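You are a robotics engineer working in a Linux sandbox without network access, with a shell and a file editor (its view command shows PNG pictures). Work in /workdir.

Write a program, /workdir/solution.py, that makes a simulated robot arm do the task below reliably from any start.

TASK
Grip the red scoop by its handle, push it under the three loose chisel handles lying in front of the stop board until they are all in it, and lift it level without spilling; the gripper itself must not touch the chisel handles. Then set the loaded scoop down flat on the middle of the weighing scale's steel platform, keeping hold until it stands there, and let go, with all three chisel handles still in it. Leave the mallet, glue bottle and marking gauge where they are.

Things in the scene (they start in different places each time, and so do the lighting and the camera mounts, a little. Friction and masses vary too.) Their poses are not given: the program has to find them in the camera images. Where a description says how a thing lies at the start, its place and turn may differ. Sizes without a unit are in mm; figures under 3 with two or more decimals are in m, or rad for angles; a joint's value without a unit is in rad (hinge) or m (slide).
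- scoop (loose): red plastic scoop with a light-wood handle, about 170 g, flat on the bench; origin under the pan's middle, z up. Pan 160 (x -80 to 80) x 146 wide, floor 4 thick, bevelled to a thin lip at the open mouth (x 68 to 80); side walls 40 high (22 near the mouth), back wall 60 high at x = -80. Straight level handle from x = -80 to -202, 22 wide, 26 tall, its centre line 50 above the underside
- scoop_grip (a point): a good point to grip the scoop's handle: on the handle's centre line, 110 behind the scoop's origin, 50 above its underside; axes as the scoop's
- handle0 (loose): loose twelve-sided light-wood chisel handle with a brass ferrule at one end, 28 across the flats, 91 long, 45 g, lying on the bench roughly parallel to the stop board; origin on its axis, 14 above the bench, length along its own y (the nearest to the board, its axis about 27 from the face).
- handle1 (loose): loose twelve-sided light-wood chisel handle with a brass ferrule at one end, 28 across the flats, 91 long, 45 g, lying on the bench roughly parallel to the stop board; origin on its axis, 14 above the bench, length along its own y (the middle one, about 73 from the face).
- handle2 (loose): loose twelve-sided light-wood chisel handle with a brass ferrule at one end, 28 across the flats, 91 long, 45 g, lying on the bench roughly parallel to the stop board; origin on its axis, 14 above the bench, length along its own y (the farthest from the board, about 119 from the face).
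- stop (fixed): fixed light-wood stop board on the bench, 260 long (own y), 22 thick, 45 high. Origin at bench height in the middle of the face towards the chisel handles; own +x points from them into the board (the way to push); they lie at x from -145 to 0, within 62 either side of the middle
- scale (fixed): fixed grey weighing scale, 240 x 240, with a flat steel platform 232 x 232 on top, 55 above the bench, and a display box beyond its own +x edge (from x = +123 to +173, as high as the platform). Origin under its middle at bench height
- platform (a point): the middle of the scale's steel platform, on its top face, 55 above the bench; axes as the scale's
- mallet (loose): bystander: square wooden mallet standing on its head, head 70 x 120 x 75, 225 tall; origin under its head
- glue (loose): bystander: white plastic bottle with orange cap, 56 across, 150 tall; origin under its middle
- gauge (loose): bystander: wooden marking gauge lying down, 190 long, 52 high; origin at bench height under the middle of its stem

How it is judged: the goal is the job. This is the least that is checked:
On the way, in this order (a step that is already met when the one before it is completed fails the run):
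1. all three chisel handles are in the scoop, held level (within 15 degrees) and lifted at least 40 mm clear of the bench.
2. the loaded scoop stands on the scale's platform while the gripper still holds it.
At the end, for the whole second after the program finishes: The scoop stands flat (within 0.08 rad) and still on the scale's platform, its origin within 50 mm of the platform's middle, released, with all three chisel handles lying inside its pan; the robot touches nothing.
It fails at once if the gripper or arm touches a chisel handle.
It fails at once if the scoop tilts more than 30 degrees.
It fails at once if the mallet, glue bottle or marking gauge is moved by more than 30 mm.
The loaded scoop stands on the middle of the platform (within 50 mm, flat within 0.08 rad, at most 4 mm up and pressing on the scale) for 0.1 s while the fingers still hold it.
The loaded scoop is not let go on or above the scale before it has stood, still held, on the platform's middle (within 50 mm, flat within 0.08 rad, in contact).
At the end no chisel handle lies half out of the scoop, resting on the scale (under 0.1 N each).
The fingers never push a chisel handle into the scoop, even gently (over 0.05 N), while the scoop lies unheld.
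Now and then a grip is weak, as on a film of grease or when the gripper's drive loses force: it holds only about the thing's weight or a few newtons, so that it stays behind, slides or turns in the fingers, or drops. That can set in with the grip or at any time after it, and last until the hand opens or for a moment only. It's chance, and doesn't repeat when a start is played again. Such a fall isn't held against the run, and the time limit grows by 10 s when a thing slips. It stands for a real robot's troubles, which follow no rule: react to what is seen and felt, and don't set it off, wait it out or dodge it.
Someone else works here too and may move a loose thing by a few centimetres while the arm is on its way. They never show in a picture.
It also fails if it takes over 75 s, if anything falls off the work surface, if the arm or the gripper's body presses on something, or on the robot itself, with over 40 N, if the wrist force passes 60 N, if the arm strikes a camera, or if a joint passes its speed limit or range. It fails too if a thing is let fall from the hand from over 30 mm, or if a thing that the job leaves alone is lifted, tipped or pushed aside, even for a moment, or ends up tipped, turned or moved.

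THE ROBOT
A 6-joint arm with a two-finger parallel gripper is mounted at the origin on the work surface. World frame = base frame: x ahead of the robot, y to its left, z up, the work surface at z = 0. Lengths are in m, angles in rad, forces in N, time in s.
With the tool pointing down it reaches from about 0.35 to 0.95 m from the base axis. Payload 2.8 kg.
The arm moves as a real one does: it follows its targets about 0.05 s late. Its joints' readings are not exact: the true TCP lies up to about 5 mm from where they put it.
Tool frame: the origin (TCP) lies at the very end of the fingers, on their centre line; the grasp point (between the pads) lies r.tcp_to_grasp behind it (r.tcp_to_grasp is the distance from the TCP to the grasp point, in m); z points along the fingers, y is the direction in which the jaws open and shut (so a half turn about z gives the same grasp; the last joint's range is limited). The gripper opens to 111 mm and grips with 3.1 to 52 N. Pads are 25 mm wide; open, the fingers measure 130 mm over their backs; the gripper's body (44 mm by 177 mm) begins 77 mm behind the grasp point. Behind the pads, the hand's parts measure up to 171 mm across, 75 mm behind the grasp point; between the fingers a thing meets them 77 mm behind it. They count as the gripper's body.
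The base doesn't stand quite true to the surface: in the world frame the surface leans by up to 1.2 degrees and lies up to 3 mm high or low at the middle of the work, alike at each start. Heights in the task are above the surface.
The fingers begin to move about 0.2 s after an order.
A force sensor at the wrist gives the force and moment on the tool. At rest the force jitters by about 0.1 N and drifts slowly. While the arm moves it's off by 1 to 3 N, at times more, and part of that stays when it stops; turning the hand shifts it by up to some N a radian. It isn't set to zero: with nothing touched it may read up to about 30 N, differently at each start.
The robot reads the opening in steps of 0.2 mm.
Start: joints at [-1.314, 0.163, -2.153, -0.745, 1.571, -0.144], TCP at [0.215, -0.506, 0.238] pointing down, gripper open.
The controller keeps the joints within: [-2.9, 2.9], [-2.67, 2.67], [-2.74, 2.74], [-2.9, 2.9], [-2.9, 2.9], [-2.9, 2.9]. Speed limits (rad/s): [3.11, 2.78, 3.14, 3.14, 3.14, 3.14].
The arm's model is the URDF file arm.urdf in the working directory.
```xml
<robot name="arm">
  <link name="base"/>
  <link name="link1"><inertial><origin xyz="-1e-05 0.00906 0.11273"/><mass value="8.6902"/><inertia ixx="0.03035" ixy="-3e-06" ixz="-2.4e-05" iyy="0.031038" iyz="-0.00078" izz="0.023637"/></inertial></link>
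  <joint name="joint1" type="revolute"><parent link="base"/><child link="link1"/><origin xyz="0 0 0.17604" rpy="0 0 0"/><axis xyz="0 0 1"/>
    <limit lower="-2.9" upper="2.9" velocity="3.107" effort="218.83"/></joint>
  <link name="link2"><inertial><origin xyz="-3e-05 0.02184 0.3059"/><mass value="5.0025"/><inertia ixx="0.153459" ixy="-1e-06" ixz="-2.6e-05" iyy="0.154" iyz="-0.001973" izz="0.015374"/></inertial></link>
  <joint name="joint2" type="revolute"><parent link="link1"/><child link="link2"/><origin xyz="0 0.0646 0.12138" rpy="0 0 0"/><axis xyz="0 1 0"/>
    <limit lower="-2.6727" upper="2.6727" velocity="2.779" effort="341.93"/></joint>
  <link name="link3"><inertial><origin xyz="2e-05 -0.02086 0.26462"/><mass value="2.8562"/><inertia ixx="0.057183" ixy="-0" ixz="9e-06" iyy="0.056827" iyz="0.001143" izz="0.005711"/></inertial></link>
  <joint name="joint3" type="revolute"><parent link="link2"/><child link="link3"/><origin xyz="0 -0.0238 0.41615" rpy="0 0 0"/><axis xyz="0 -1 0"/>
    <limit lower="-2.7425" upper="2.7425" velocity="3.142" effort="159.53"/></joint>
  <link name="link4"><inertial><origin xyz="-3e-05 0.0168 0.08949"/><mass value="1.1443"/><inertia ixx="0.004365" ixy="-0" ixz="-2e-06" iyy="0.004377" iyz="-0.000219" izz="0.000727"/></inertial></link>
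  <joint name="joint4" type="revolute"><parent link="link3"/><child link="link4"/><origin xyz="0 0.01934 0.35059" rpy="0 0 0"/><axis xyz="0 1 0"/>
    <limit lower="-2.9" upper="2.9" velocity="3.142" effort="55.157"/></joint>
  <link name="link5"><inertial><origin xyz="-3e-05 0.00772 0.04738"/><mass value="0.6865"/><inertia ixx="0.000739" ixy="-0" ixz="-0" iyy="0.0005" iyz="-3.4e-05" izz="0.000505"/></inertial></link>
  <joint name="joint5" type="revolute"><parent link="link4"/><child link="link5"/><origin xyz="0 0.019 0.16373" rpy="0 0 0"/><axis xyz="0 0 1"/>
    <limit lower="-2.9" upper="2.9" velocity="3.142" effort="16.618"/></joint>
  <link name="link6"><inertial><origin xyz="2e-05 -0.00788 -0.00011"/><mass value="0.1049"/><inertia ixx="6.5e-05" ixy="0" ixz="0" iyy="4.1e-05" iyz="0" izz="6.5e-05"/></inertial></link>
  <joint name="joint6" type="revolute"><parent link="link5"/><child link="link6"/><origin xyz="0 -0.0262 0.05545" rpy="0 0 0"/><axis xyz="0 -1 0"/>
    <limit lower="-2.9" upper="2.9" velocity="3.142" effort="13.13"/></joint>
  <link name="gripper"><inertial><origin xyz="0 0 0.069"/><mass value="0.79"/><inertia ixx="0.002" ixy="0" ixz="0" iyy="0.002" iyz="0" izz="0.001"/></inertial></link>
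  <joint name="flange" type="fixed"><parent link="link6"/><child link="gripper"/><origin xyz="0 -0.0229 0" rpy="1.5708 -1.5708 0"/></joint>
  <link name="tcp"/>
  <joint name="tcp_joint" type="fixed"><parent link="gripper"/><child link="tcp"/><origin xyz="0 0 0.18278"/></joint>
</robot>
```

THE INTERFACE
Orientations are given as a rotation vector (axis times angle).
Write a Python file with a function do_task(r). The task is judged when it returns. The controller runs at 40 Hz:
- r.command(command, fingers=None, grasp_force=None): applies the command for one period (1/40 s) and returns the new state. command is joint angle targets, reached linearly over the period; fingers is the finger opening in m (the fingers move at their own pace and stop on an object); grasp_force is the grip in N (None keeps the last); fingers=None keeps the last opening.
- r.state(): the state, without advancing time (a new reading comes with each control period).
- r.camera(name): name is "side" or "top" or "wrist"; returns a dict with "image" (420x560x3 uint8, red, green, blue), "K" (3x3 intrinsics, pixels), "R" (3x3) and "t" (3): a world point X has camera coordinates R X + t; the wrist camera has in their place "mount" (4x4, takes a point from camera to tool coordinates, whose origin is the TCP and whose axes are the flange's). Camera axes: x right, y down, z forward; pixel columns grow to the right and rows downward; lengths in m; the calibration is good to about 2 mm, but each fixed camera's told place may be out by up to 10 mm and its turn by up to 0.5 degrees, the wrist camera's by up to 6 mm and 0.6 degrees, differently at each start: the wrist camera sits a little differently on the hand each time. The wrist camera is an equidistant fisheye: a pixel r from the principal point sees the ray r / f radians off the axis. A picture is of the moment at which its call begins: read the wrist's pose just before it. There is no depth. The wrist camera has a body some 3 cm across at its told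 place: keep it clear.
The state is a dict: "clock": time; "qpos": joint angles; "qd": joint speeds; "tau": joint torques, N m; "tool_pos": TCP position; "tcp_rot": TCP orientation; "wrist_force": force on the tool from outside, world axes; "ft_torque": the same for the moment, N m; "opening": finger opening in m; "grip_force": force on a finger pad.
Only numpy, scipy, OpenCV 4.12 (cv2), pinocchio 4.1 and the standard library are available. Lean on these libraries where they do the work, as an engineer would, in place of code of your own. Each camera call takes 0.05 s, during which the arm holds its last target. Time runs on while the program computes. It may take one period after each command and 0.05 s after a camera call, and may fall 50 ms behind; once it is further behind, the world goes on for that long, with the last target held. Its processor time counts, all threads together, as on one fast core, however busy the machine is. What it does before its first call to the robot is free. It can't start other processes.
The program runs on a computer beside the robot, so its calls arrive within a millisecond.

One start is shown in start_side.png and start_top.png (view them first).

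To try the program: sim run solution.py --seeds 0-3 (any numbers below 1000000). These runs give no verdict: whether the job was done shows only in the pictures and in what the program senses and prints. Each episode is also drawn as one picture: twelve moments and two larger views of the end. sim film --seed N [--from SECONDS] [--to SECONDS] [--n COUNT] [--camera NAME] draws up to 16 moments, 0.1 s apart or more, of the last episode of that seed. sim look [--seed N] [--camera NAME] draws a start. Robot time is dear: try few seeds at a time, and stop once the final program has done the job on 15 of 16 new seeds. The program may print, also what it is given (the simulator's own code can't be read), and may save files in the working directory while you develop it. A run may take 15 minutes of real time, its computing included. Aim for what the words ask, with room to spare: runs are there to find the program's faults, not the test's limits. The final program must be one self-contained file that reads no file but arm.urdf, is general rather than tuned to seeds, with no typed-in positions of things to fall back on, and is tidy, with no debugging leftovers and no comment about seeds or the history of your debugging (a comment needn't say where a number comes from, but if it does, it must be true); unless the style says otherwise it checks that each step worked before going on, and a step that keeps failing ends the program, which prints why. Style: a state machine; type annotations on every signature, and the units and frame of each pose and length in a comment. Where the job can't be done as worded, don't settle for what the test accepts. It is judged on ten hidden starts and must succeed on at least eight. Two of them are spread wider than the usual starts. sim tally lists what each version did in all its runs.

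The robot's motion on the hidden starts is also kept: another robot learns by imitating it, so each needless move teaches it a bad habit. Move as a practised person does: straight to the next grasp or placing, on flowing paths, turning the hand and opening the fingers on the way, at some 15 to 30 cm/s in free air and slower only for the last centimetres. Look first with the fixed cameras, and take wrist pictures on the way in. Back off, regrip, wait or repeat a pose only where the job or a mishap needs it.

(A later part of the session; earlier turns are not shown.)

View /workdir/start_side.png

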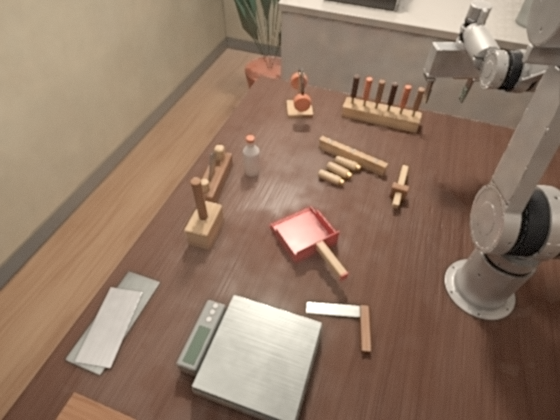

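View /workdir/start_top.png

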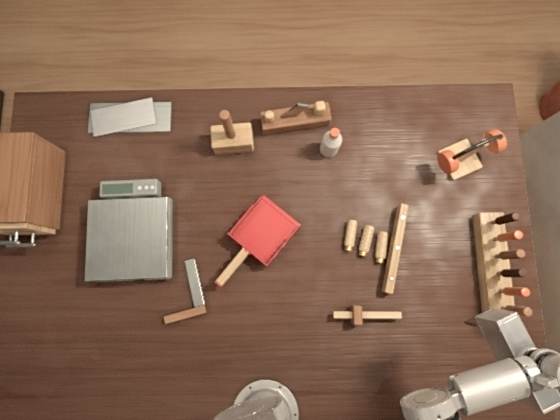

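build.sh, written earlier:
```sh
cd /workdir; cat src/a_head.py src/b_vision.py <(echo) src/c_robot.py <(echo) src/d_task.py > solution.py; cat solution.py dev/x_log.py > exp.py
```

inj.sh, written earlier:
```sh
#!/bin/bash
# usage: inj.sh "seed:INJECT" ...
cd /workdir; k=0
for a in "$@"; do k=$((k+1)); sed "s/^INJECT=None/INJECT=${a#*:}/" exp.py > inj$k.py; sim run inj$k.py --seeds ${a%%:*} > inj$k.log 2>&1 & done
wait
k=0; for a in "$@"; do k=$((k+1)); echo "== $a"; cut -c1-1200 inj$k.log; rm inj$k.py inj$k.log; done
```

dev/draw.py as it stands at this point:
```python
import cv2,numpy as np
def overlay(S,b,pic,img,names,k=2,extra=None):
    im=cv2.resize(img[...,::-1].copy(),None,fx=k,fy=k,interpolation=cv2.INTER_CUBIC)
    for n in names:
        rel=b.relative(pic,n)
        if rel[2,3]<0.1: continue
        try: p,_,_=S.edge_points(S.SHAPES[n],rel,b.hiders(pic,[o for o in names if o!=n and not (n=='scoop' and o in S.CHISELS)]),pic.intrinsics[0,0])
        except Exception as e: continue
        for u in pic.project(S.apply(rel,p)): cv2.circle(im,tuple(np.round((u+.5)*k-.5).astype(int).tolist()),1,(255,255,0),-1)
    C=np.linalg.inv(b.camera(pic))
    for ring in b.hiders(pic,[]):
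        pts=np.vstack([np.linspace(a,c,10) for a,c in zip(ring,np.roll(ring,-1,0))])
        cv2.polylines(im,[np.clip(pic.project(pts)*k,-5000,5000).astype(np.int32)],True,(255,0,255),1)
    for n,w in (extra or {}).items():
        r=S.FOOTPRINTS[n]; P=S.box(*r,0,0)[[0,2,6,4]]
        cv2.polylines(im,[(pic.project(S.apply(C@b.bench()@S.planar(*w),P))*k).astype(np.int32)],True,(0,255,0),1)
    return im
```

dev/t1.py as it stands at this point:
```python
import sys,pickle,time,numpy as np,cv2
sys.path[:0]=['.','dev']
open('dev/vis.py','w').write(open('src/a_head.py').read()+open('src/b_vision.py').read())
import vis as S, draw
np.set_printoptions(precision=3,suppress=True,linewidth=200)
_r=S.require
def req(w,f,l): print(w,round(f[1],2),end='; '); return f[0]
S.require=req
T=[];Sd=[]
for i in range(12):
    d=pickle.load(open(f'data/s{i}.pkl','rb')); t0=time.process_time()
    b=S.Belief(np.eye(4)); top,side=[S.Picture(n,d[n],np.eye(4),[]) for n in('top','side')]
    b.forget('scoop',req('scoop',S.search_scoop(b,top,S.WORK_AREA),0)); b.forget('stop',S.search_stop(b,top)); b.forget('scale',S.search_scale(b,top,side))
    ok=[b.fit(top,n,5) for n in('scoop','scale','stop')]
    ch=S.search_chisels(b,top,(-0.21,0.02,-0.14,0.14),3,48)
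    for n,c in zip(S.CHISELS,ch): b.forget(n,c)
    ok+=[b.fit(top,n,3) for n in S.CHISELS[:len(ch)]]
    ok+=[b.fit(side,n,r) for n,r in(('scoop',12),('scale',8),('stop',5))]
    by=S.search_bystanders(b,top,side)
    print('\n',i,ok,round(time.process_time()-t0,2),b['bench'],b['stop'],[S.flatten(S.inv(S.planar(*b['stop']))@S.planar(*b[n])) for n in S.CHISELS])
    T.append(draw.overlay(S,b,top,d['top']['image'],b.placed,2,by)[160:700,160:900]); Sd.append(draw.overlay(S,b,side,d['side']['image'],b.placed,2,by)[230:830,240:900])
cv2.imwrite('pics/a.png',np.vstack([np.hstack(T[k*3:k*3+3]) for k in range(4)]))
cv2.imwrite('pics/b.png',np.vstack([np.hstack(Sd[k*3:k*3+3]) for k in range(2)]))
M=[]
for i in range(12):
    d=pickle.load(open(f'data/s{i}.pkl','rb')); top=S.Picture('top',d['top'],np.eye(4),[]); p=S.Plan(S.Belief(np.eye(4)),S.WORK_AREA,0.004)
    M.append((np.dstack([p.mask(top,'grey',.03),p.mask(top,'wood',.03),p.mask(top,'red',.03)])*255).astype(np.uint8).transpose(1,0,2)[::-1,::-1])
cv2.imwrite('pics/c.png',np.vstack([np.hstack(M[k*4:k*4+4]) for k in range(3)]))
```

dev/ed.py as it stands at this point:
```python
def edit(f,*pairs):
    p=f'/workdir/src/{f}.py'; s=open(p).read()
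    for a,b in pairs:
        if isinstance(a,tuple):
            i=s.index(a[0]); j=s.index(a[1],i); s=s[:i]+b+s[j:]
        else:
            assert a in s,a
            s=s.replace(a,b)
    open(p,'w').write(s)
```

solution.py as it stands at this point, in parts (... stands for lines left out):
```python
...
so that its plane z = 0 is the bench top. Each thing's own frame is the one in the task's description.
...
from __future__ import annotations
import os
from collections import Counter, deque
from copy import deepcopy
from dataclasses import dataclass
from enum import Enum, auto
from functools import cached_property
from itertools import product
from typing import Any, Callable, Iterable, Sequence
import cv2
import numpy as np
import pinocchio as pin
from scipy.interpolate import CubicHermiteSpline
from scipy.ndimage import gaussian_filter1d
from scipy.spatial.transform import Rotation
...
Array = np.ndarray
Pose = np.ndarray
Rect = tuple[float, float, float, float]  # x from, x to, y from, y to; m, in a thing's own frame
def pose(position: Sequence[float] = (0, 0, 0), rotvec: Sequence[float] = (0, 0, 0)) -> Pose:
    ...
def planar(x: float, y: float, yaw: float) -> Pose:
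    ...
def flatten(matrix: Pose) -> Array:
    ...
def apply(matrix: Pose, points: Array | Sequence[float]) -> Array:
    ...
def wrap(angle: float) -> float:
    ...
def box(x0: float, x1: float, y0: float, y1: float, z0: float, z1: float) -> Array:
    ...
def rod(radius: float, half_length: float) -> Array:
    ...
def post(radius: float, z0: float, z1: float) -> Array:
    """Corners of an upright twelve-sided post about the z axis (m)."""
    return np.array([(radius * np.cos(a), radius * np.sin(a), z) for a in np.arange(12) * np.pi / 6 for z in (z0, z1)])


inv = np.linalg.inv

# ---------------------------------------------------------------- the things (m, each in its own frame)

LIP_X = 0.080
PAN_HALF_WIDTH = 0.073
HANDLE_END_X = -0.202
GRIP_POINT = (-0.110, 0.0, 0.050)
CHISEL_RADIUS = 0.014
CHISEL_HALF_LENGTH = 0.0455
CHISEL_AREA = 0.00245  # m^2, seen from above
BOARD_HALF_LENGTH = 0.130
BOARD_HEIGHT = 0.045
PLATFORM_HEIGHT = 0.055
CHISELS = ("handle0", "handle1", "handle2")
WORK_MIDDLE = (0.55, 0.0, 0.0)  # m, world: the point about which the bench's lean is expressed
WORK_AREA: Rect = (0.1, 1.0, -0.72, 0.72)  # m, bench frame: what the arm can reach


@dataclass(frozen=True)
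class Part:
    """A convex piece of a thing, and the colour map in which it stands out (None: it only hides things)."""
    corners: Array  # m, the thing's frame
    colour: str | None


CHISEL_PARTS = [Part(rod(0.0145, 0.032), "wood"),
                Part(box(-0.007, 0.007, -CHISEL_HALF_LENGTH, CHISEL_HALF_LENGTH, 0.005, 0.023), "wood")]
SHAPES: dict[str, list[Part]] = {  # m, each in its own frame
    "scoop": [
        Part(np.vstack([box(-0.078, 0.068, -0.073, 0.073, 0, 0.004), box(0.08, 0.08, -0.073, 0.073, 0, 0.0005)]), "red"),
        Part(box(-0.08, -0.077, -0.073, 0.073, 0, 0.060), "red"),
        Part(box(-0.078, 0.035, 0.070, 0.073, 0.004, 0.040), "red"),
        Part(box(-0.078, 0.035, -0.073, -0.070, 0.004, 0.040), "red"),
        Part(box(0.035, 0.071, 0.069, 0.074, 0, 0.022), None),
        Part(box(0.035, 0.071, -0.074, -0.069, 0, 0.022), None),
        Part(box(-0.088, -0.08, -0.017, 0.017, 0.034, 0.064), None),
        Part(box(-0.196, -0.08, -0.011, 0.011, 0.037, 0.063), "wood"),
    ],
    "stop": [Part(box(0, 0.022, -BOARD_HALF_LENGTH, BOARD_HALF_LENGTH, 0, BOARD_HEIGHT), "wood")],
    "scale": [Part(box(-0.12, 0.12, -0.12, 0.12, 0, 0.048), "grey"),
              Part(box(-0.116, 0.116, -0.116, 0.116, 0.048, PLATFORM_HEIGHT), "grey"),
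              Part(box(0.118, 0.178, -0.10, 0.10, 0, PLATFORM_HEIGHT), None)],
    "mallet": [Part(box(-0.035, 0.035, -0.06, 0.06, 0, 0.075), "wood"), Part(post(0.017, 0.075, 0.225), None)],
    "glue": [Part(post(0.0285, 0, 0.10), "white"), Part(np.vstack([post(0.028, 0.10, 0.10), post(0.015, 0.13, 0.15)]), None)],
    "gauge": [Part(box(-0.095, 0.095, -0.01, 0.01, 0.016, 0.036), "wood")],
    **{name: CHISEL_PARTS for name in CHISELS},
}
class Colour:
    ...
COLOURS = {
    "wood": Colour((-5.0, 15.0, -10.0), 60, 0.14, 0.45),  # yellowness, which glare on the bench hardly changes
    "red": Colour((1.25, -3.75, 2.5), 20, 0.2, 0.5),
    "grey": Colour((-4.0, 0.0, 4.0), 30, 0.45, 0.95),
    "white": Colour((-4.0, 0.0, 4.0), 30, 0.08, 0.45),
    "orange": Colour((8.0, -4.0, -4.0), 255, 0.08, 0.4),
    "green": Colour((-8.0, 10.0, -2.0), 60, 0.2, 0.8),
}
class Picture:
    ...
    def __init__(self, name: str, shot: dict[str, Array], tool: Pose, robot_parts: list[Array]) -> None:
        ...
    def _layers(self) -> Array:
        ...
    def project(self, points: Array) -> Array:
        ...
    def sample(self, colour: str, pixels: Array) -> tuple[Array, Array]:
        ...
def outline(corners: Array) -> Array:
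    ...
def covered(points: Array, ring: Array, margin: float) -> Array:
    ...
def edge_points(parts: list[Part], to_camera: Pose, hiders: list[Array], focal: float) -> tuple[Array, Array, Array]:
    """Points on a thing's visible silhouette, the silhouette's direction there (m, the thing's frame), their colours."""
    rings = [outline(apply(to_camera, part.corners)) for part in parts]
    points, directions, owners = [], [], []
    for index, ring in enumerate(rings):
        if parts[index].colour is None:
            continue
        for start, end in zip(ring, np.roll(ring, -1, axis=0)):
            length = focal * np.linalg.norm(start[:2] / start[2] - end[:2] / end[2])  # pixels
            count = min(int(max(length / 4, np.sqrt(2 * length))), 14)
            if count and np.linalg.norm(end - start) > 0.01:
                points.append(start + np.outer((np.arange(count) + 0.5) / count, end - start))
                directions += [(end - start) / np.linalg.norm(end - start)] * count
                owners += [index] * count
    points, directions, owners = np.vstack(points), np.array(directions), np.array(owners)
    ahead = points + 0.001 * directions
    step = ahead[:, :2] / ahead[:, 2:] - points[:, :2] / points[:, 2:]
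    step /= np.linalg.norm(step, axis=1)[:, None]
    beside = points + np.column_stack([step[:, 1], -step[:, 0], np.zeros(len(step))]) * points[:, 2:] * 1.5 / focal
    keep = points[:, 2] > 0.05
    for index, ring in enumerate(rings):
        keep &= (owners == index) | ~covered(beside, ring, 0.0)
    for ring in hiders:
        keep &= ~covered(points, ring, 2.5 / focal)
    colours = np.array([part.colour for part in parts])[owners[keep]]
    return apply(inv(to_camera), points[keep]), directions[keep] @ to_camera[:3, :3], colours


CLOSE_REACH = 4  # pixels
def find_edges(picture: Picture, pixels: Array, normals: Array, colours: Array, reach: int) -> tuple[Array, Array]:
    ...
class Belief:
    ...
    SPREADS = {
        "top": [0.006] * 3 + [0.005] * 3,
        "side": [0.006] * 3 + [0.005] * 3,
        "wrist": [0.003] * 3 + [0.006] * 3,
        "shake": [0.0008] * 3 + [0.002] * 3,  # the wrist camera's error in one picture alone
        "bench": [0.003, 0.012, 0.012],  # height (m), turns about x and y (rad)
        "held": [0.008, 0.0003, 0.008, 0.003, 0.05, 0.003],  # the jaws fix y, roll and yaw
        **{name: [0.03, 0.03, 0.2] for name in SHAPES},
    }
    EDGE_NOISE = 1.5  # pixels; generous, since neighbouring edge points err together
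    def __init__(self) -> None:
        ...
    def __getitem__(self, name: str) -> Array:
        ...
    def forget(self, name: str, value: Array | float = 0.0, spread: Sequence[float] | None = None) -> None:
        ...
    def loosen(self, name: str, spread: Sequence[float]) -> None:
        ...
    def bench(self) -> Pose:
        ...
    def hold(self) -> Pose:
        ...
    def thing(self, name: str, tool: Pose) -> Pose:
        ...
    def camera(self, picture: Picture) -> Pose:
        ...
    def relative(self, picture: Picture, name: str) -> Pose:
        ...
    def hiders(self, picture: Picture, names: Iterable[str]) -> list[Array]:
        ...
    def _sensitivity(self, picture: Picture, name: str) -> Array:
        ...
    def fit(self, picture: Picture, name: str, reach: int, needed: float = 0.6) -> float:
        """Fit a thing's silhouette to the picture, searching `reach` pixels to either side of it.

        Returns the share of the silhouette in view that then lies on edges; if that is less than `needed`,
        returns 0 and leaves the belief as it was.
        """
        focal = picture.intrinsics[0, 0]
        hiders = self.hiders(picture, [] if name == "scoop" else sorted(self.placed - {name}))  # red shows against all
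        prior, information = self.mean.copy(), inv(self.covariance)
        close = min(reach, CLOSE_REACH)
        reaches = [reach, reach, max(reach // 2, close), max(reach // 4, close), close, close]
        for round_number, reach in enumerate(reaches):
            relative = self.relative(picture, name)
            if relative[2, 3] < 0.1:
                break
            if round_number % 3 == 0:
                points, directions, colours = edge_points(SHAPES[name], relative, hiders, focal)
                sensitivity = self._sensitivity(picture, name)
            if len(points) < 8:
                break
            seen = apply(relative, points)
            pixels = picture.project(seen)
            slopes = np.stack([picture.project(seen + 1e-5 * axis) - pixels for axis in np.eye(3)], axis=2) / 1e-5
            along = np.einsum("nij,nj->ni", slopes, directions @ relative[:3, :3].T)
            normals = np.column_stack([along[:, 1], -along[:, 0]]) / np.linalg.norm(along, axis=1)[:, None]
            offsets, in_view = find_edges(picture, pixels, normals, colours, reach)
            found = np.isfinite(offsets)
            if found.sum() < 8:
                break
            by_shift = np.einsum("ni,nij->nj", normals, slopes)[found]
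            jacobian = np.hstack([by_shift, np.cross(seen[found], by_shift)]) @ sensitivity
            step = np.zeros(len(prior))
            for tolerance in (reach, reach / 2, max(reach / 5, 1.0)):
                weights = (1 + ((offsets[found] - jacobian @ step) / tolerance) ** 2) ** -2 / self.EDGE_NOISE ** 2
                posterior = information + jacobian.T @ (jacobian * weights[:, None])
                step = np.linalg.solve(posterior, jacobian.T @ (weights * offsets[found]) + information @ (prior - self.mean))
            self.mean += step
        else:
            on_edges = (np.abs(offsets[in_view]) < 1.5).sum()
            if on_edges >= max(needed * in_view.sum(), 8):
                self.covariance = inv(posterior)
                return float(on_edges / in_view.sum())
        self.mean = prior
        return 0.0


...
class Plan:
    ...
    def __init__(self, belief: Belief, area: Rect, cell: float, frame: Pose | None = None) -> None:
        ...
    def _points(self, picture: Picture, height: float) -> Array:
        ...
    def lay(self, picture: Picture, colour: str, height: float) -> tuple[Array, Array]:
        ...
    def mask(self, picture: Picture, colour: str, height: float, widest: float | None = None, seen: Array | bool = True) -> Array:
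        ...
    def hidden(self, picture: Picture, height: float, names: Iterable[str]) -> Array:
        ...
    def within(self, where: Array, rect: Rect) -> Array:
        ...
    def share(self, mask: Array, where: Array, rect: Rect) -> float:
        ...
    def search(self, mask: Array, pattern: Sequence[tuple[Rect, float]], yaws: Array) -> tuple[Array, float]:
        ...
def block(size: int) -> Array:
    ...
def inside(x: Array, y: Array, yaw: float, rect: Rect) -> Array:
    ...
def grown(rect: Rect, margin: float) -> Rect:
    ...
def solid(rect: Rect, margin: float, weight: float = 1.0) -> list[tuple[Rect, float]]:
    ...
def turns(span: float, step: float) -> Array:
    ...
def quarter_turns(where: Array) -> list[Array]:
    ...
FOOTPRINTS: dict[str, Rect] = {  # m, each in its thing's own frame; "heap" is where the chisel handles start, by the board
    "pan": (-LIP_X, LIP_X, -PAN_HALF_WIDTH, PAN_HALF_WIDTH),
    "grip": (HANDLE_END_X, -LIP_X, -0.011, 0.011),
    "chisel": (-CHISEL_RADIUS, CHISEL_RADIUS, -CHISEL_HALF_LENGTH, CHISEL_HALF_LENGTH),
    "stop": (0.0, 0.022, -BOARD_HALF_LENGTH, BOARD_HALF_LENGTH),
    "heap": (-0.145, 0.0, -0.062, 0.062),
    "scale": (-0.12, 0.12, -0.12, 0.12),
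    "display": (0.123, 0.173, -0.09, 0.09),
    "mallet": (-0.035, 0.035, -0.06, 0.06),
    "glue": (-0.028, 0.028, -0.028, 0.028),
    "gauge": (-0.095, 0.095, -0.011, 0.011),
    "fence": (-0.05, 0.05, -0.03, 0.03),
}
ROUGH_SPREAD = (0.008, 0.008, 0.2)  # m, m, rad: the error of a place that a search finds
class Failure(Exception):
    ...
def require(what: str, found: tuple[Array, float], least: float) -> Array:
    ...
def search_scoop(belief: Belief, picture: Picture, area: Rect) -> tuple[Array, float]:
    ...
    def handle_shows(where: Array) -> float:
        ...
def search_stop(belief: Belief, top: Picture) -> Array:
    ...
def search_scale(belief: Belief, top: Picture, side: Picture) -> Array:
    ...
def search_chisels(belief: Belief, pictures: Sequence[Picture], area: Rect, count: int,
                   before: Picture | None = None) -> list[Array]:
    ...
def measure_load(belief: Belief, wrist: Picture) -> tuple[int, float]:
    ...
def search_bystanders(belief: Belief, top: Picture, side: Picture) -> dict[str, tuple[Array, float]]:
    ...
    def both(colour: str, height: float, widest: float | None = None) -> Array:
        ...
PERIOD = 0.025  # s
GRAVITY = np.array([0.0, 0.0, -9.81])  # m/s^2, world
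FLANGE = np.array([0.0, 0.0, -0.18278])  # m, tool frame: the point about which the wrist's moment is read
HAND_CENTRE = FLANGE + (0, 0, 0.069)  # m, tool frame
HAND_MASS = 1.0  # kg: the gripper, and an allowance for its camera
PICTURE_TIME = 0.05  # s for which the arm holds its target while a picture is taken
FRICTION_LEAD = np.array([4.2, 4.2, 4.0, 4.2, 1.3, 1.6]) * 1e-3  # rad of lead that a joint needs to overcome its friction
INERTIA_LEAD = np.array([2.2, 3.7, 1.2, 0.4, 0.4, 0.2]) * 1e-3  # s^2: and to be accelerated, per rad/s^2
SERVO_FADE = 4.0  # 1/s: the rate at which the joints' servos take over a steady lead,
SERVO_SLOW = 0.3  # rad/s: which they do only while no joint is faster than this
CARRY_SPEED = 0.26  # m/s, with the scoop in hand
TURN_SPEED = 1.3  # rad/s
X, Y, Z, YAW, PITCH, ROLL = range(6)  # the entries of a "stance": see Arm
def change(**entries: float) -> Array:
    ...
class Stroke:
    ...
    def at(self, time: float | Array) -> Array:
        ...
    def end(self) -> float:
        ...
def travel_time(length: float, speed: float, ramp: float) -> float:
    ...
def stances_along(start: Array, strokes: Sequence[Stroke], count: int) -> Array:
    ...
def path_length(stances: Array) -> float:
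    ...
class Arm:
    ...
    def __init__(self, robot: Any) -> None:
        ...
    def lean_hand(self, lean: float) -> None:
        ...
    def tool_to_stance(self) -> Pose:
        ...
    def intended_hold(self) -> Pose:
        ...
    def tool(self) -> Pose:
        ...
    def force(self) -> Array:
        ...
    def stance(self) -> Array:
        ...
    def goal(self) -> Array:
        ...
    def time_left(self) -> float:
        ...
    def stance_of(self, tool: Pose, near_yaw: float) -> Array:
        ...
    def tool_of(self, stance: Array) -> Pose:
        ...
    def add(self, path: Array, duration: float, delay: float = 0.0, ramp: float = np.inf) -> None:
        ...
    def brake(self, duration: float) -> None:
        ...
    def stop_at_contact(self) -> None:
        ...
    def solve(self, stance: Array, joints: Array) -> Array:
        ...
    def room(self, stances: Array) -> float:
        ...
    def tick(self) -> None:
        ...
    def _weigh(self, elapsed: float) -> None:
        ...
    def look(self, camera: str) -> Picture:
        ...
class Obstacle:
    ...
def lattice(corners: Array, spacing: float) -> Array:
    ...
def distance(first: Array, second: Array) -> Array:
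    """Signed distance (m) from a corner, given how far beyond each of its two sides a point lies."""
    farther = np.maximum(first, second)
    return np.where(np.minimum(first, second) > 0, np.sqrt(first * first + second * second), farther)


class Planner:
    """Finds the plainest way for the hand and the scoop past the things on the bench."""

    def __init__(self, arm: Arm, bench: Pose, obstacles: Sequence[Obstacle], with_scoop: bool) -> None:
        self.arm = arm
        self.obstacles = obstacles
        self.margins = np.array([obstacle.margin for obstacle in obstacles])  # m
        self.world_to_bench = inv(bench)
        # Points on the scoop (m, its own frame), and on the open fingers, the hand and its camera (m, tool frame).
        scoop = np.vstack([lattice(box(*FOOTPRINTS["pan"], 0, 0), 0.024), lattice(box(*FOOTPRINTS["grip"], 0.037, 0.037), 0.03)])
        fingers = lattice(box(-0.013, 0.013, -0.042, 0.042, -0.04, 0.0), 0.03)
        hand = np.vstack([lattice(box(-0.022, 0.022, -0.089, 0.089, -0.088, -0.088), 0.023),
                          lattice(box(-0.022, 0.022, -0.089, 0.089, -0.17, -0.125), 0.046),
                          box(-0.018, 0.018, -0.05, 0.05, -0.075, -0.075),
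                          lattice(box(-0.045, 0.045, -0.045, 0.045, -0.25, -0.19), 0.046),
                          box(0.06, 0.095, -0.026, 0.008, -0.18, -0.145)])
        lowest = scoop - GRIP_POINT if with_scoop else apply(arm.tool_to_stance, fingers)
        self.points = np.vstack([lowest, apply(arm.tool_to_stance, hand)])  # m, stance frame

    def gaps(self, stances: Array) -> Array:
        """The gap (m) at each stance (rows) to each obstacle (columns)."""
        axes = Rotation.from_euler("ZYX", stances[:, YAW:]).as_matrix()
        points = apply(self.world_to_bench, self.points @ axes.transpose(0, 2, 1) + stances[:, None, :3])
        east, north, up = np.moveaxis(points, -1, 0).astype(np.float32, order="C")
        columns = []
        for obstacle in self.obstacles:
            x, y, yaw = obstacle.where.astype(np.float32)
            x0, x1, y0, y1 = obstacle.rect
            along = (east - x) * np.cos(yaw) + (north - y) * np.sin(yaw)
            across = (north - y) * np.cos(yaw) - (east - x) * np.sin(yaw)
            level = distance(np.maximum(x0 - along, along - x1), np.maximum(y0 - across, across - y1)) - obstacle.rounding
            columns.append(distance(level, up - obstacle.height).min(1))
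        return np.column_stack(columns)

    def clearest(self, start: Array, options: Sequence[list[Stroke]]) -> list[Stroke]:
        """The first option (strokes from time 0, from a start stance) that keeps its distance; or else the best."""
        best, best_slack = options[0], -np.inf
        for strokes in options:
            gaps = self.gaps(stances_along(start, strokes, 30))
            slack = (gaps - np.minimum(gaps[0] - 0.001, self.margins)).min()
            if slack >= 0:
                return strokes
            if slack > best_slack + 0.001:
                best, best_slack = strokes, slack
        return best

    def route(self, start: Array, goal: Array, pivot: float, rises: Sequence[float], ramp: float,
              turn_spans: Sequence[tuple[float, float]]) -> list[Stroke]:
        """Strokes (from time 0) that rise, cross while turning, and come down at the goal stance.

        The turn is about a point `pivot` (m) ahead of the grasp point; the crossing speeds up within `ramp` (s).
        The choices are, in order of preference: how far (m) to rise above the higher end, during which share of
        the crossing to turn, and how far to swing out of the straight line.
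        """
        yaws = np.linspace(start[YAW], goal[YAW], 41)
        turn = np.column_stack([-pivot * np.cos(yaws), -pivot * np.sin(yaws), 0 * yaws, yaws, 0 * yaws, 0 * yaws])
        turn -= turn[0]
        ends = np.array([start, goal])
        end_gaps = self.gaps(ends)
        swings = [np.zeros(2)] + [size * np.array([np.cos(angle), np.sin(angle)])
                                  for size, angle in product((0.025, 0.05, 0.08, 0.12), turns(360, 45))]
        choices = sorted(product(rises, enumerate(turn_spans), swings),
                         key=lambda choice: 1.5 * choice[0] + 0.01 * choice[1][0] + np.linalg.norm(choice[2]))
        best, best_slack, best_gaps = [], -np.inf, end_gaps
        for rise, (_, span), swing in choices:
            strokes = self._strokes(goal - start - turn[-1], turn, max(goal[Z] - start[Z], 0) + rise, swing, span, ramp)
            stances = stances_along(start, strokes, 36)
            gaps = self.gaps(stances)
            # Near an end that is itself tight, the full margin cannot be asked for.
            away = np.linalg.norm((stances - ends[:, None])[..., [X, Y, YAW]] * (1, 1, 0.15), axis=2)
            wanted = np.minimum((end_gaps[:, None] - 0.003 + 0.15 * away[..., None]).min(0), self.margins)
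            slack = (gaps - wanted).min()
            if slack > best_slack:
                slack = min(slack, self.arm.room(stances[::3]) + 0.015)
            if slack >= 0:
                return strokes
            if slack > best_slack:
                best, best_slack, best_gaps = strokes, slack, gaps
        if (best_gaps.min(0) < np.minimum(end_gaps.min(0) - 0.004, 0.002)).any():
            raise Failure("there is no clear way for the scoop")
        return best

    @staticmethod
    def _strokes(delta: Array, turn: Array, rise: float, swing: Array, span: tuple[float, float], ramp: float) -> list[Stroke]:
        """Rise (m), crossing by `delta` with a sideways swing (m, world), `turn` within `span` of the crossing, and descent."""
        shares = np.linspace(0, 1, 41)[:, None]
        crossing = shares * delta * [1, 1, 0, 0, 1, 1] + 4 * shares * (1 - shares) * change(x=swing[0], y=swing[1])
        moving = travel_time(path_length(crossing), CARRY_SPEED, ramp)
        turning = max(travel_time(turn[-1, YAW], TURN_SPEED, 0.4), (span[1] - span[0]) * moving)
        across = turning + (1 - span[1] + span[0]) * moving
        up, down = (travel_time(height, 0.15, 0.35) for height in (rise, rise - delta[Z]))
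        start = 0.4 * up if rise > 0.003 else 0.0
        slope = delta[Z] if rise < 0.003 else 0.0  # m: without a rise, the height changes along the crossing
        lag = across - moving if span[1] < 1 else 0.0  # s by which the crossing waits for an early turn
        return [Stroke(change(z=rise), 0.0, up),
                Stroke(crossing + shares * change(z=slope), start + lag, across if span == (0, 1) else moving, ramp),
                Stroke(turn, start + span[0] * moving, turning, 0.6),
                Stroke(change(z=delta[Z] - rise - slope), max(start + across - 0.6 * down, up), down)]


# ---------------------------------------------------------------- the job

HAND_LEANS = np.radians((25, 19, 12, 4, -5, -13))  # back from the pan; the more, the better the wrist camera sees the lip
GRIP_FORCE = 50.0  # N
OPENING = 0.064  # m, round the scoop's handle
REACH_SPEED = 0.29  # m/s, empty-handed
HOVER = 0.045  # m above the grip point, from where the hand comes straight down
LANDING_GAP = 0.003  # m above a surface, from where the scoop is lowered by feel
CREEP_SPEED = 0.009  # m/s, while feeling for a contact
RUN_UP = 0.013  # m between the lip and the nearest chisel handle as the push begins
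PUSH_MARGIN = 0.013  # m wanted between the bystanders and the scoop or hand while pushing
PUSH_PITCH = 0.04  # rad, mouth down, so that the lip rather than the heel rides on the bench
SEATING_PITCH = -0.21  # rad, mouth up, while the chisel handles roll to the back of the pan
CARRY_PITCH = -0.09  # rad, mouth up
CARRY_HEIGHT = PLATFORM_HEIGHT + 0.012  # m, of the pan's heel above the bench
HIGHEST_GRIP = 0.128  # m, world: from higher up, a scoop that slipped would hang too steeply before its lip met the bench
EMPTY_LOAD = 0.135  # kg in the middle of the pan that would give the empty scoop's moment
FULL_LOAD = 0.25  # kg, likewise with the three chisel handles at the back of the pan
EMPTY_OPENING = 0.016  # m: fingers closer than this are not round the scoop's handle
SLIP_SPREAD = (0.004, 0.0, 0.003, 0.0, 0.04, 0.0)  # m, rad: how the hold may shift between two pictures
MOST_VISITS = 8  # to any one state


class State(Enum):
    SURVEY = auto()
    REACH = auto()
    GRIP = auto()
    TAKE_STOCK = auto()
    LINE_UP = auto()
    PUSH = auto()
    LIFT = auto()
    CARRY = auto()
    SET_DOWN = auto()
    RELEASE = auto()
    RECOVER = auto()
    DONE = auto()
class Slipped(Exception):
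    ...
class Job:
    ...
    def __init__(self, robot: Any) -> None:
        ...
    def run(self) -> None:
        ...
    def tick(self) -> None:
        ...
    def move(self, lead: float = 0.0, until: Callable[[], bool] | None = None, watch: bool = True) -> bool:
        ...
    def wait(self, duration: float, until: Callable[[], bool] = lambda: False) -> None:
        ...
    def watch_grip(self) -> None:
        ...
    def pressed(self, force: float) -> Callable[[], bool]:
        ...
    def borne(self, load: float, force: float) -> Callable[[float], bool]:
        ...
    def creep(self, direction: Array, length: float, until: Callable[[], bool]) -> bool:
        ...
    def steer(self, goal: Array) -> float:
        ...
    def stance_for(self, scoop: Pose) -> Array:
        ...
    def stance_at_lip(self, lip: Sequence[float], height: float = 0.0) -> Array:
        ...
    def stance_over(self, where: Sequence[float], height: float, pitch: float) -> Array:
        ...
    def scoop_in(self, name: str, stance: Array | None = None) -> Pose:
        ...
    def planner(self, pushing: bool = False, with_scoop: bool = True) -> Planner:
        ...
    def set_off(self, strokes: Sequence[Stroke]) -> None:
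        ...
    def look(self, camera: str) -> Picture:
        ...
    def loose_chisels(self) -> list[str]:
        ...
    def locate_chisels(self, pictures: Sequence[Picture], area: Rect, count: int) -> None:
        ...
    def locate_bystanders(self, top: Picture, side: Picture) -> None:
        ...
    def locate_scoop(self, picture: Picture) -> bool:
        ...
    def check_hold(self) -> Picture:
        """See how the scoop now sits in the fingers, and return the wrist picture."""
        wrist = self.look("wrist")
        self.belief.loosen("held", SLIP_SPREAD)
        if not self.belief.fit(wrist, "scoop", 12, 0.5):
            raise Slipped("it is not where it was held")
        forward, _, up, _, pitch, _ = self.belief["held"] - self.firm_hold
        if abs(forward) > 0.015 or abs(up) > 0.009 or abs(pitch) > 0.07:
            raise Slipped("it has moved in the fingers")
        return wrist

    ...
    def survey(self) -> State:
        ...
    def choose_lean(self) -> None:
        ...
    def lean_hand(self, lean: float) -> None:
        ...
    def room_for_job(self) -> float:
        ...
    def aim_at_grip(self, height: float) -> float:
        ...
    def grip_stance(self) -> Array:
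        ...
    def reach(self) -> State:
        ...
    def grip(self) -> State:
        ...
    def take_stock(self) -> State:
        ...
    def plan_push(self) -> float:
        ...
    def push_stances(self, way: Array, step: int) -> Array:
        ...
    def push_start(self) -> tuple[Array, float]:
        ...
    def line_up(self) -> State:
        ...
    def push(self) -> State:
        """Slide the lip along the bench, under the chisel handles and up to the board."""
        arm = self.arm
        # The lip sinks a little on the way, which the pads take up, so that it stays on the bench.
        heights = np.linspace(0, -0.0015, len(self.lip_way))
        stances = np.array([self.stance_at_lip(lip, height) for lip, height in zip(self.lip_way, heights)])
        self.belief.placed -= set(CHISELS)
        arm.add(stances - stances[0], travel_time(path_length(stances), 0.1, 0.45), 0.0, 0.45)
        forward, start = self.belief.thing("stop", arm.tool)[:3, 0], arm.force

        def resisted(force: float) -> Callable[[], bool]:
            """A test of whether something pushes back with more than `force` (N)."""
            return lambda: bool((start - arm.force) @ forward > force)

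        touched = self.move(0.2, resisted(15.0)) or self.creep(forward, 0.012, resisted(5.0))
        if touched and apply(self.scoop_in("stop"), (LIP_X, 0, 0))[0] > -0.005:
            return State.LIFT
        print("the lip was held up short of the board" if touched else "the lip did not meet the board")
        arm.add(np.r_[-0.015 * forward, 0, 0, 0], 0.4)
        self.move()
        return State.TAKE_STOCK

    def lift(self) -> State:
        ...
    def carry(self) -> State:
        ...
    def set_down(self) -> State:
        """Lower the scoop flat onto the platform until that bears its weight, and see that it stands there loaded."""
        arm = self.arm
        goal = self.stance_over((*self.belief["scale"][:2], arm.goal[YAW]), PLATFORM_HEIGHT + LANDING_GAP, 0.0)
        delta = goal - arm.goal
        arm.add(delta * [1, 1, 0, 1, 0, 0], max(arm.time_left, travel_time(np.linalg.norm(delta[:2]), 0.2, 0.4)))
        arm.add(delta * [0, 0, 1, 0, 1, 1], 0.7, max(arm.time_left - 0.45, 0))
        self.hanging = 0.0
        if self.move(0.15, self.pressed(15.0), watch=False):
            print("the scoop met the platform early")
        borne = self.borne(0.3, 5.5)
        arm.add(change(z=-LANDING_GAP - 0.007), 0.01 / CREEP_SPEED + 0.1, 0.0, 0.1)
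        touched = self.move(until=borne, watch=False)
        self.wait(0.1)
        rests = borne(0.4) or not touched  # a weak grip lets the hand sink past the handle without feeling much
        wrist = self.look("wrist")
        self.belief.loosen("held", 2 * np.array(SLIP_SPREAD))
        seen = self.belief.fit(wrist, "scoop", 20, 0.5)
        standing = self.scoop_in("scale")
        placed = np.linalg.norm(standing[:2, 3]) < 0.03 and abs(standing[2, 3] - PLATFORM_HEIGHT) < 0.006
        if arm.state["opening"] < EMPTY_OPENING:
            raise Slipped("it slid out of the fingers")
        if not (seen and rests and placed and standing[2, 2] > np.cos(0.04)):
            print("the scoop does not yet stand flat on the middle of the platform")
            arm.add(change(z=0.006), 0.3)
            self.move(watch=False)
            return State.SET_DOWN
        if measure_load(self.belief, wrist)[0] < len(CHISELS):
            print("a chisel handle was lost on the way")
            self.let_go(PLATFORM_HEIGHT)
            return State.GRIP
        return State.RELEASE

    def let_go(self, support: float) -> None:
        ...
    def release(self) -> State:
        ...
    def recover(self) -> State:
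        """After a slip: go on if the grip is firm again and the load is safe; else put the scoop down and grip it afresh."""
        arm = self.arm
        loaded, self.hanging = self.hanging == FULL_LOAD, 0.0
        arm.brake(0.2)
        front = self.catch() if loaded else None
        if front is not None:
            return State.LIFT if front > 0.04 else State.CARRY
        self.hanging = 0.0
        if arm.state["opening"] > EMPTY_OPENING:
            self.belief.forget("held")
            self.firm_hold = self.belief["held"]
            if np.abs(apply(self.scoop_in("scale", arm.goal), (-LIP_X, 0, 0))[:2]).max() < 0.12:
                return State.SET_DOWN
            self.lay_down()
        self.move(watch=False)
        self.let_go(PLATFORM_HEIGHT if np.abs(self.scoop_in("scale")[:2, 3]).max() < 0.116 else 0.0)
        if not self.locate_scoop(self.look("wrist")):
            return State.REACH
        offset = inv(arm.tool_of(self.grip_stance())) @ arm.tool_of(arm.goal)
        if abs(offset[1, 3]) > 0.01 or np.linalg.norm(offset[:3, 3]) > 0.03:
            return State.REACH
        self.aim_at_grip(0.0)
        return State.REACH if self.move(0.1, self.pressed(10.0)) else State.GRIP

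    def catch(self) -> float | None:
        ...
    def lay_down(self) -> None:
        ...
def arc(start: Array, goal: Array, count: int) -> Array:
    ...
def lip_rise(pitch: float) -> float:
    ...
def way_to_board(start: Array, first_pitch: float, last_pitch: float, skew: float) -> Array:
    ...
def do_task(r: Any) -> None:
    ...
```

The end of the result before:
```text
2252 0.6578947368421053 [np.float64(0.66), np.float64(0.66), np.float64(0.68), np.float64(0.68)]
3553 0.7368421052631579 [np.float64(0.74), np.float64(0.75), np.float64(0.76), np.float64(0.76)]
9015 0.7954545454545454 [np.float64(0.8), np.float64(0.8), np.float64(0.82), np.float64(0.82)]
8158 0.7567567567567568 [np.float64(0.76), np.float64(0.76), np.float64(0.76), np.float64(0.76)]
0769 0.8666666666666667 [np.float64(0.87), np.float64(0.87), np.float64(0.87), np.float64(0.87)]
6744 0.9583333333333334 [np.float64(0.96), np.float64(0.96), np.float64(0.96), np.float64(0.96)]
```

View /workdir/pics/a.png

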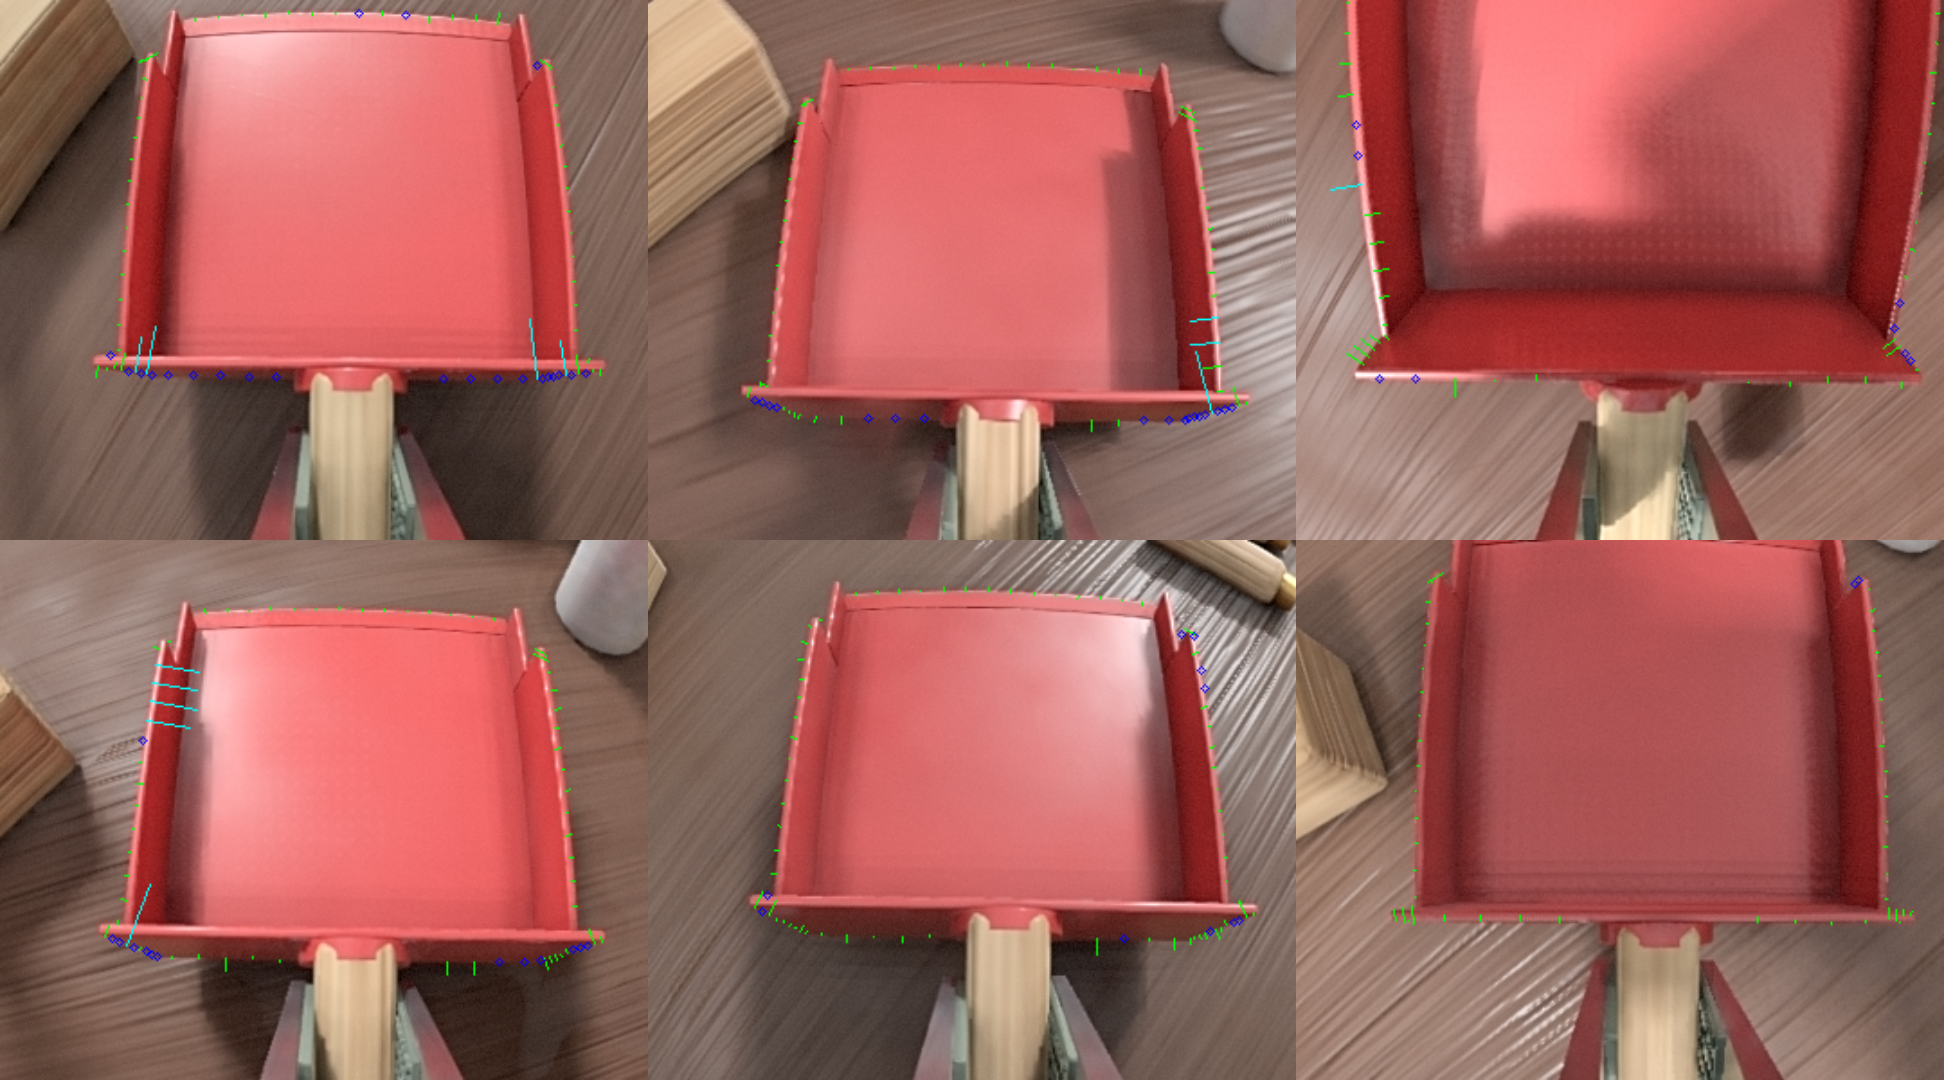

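```bash
cd /workdir; grep -n "edge_points" dev/*.py | grep -v vis.py; python - <<'E'
import sys; sys.path.insert(0,'dev')
from ed import edit
edit('a_head',('''    colour: str | None
''','''    colour: str | None
''')) if 'colour: str | None' in open('src/a_head.py').read() else None
import re
for f in ('a_head','b_vision'):
    s=open(f'src/{f}.py').read()
    s=s.replace('''    colour: str | None
''','''    colour: str | None
    plainness: float = 1.0  # from 0 to 1, how surely its edges show
''').replace('''Part(box(-0.08, -0.077, -0.073, 0.073, 0, 0.060), "red"),''','''Part(box(-0.08, -0.077, -0.073, 0.073, 0, 0.060), "red", 0.35),  # the back wall, often in shadow''')
    open(f'src/{f}.py','w').write(s)
edit('b_vision',
('''(m, the thing's frame), their colours."""''','''(m, the thing's frame), their parts."""'''),
('''    colours = np.array([part.colour for part in parts])[owners[keep]]
''',''),
('directions[keep] @ to_camera[:3, :3], colours','directions[keep] @ to_camera[:3, :3], owners[keep]'),
('''                points, directions, colours = edge_points(SHAPES[name], relative, hiders, focal)
''','''                points, directions, owners = edge_points(SHAPES[name], relative, hiders, focal)
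                colours = np.array([part.colour for part in SHAPES[name]])[owners]
'''),
('''            if on_edges >= max(needed * in_view.sum(), 8):
                self.covariance = inv(posterior)
                return float(on_edges / in_view.sum())
''','''            expected = np.where(found, 1.0, np.array([part.plainness for part in SHAPES[name]])[owners])[in_view].sum()
            if on_edges >= max(needed * expected, 8):
                self.covariance = inv(posterior)
                return float(on_edges / expected)
'''))
edit('d_task',
('self.belief.fit(wrist, "scoop", 12, 0.5)','self.belief.fit(wrist, "scoop", 20, 0.5)'),
('self.creep(forward, 0.012, resisted(5.0))','self.creep(forward, 0.02, resisted(5.0))'),
('(LIP_X, 0, 0))[0] > -0.005','(LIP_X, 0, 0))[0] > -0.009'),
('''    SET_DOWN = auto()
''','''    SET_DOWN = auto()
    SETTLE = auto()
'''),
('''until that bears its weight, and see that it stands there loaded."""''','''until that bears its weight."""'''),
(('        arm.add(change(z=-LANDING_GAP - 0.007), 0.01','        if measure_load(self.belief, wrist)[0] < len(CHISELS):\n            print("a chisel handle was lost'),'''        depth = LANDING_GAP + 0.005
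        arm.add(change(z=-depth), depth / CREEP_SPEED + 0.1, 0.0, 0.1)
        touched = self.move(until=borne, watch=False)  # through a weak grip the contact may not be felt
        self.wait(0.1)
        return State.SET_DOWN if touched and not borne(0.4) else State.SETTLE

    def settle(self) -> State:
        """See that the scoop stands flat and loaded on the middle of the platform."""
        arm, belief = self.arm, self.belief
        if arm.state["opening"] < EMPTY_OPENING:
            raise Slipped("it slid out of the fingers")
        wrist = self.look("wrist")
        belief.loosen("held", 2 * np.array(SLIP_SPREAD))
        seen = belief.fit(wrist, "scoop", 24, 0.5)
        standing = self.scoop_in("scale")
        pitch = -np.arcsin(standing[2, 0])
        if not seen or np.linalg.norm(standing[:2, 3]) > 0.03:
            print("the scoop does not yet stand on the middle of the platform")
            belief.forget("held", np.r_[belief["held"][:3], self.firm_hold[3:]])
            arm.add(change(z=0.008), 0.3)
            self.move(watch=False)
            return State.SET_DOWN
        if abs(pitch) > 0.035:
            print("the scoop has turned in the fingers and does not yet stand flat")
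            lever = (LIP_X if pitch > 0 else -LIP_X) - GRIP_POINT[0]  # m from the fingers to the lip or the heel, whichever is down
            arm.add(change(z=-lever * pitch), max(abs(lever * pitch) / 0.015, 0.4))
            self.move(until=self.pressed(10.0), watch=False)
            self.wait(0.15)
            return State.SETTLE
'''),
(('        arm.brake(0.2)\n','        self.move(watch=False)\n        self.let_go(PLATFORM_HEIGHT if'),'''        held, heel = arm.state["opening"] > EMPTY_OPENING, apply(self.scoop_in("scale"), (-LIP_X, 0, 0))
        if held and np.abs(heel[:2]).max() < 0.114:  # over the platform: the sooner that bears the pan, the less it tips
            arm.add(change(z=min(PLATFORM_HEIGHT + LANDING_GAP - heel[2], 0.0)), 0.2)
            self.move(0.3, self.pressed(15.0), watch=False)
            self.belief.forget("held", self.firm_hold)
            return State.SET_DOWN
        arm.brake(0.2)
        front = self.catch() if loaded else None
        if front is not None:
            return State.LIFT if front > 0.04 else State.CARRY
        self.hanging = 0.0
        if arm.state["opening"] > EMPTY_OPENING:
            self.belief.forget("held")
            self.lay_down()
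'''),
)
s=open('dev/draw.py').read(); print([l for l in s.split('\n') if 'edge_points' in l])
E
bash dev/build.sh;  awk 'length>130{print FILENAME":"FNR": "length}' src/*; sed -i '/^run(sh0,h0,s0,\[0\]\*6); /s/;.*//' dev/replay.py; OMP_NUM_THREADS=1 python dev/replay.py; bash dev/inj.sh "19:('take_stock',0,99,3.1,1)" "17:('carry',2.0,99,3.1,1)" "20:('set_down',0.2,99,3.1,1)" 
```

```text
dev/draw.py:7:        try: p,_,_=S.edge_points(S.SHAPES[n],rel,b.hiders(pic,[o for o in names if o!=n and not (n=='scoop' and o in S.CHISELS)]),pic.intrinsics[0,0])
["        try: p,_,_=S.edge_points(S.SHAPES[n],rel,b.hiders(pic,[o for o in names if o!=n and not (n=='scoop' and o in S.CHISELS)]),pic.intrinsics[0,0])"]
src/d_task.py:550: 132
share first min/mean 0.61 0.85 last 0.76 0.91 z,x,z mean [ 0.4  0.1 -1.6] sd [2.3 2.  0.9]
    x [ nan -0.4  3.4  2.1 -3.8  1.4 -2.2  nan -0.1  0.7  3.5 -2.7 -0.4  2.  -1.4 -0.1  2.3  0.1  3.6 -0.5 -2.5 -1.1 -1.1  nan -0.6]
== 19:('take_stock',0,99,3.1,1)
seed 19: ran (18.51 s, 0.48 s of it while the program computed)
  peaks (forces smoothed over 0.04 s; joint_speed as a share of its limit): {'wrist_N': 8.82, 'joint_speed': 0.59}
  printed:
    survey@0.0 reach@0.0 (no fit wrist/stop) grip@3.9 take_stock@4.5 [n=0 front=-0.080 held=[-0.4 -0.2 -2.9]] line_up@4.5 <lip [-1.485e+02  6.300e+00  1.000e-01]> push@6.9 <lip [11.4  6.5 -1.3]> lift@10.5 [n=3 front=0.010 held=[0.4 0.4 4.4]] carry@12.0 (no fit wrist/scale) set_down@15.2 <on [ 1.4  0.4 60.3]> settle@16.0 [n=3 front=0.008 held=[1.  0.1 2.5]] release@16.0 [n=3 front=0.006 held=[ 0.7 -0.3  6.3]] DONE
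    /workdir/data/e_1799222477379681534.pkl bench [ 0.0007 -0.0086 -0.003 ]
    min bystander gap 13 in lift; lean 25; way [[-0.15, 0.01, 0.0, 0.04], [-0.0, 0.01, 0.0, 0.04]]
seed 19 drawn, picture: /workdir/pics/film_78_19.png
1 run
== 17:('carry',2.0,99,3.1,1)
seed 17: ran (35.91 s, 0.56 s of it while the program computed)
  peaks (forces smoothed over 0.04 s; joint_speed as a share of its limit): {'wrist_N': 7.4, 'joint_speed': 0.45}
  printed:
    survey@0.0 reach@0.0 grip@4.0 take_stock@4.6 [n=0 front=-0.080 held=[ 0.1 -0.7  0.5]] line_up@4.6 <lip [-153.     0.8    0. ]> push@6.3 <lip [-1.7  1.  -1.7]> lift@8.4 [n=3 front=0.008 held=[-1.8 -0.4 12.2]] carry@9.9 [inject] 12.0 s: the scoop slipped in CARRY: its weight came off the hand
    recover@12.0 grip@14.3 take_stock@14.9 [n=0 front=-0.080 held=[0.8 0.  4.3]] line_up@14.9 <lip [-3.844e+02 -3.570e+01  1.000e-01]> push@16.3 <lip [ -1.7 -35.3  -1.5]> lift@20.7 [n=2 front=-0.022 held=[ 0.6  0.  -1.5]] only 2 chisel handles are in the scoop
    take_stock@22.2 [n=2 front=-0.020 held=[ 0.8 -0.   2.6]] line_up@22.2 <lip [-230.    71.4   -0.3]> push@24.5 <lip [-0.9 71.8 -2.1]> lift@27.7 [n=3 front=0.008 held=[ 1.9 -0.5 10.3]] carry@29.2 (no fit wrist/scale) set_down@32.3 <on [ 0.7 -0.  55.3]> settle@33.4 [n=3 front=0.008 held=[ 1.9 -0.4  8.4]] release@33.4 [n=3 front=0.006 held=[ 1.9 -0.4  8.3]] DONE
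    /workdir/data/e_1799222498607841695.pkl bench [ 0.0032 -0.0061 -0.0019]
    min bystander gap 13 in push; lean 25; way [[-0.23, 0.07, 0.1, 0.04], [-0.0, 0.07, 0.0, 0.04]]
seed 17 drawn, picture: /workdir/pics/film_79_17.png
1 run
== 20:('set_down',0.2,99,3.1,1)
seed 20: ran (15.37 s, 0.47 s of it while the program computed)
  peaks (forces smoothed over 0.04 s; joint_speed as a share of its limit): {'wrist_N': 7.42, 'joint_speed': 0.61}; upsets: ['scoop was moved 26 mm at 1.9 s']
  printed:
    survey@0.0 reach@0.0 grip@3.4 take_stock@4.0 [n=0 front=-0.080 held=[-0.1 -0.1  0.2]] line_up@4.0 <lip [-145.7   -5.8    0.6]> push@5.5 <lip [-0.6 -5.8 -1.1]> lift@7.5 [n=3 front=0.008 held=[ 0.5  0.1 10.7]] carry@9.1 set_down@12.0 [inject] <on [ 0.6 -0.2 58. ]> settle@12.9 [n=3 front=0.008 held=[-1.  -0.1 15. ]] release@12.9 [n=3 front=0.008 held=[-0.8 -0.2 15.4]] DONE
    /workdir/data/e_1799222463598494635.pkl bench [ 0.0034 -0.0069 -0.0039]
    min bystander gap 39 in push; lean 25; way [[-0.15, -0.0, 0.0, 0.04], [-0.0, -0.0, 0.0, 0.04]]
seed 20 drawn, picture: /workdir/pics/film_80_20.png
1 run
```

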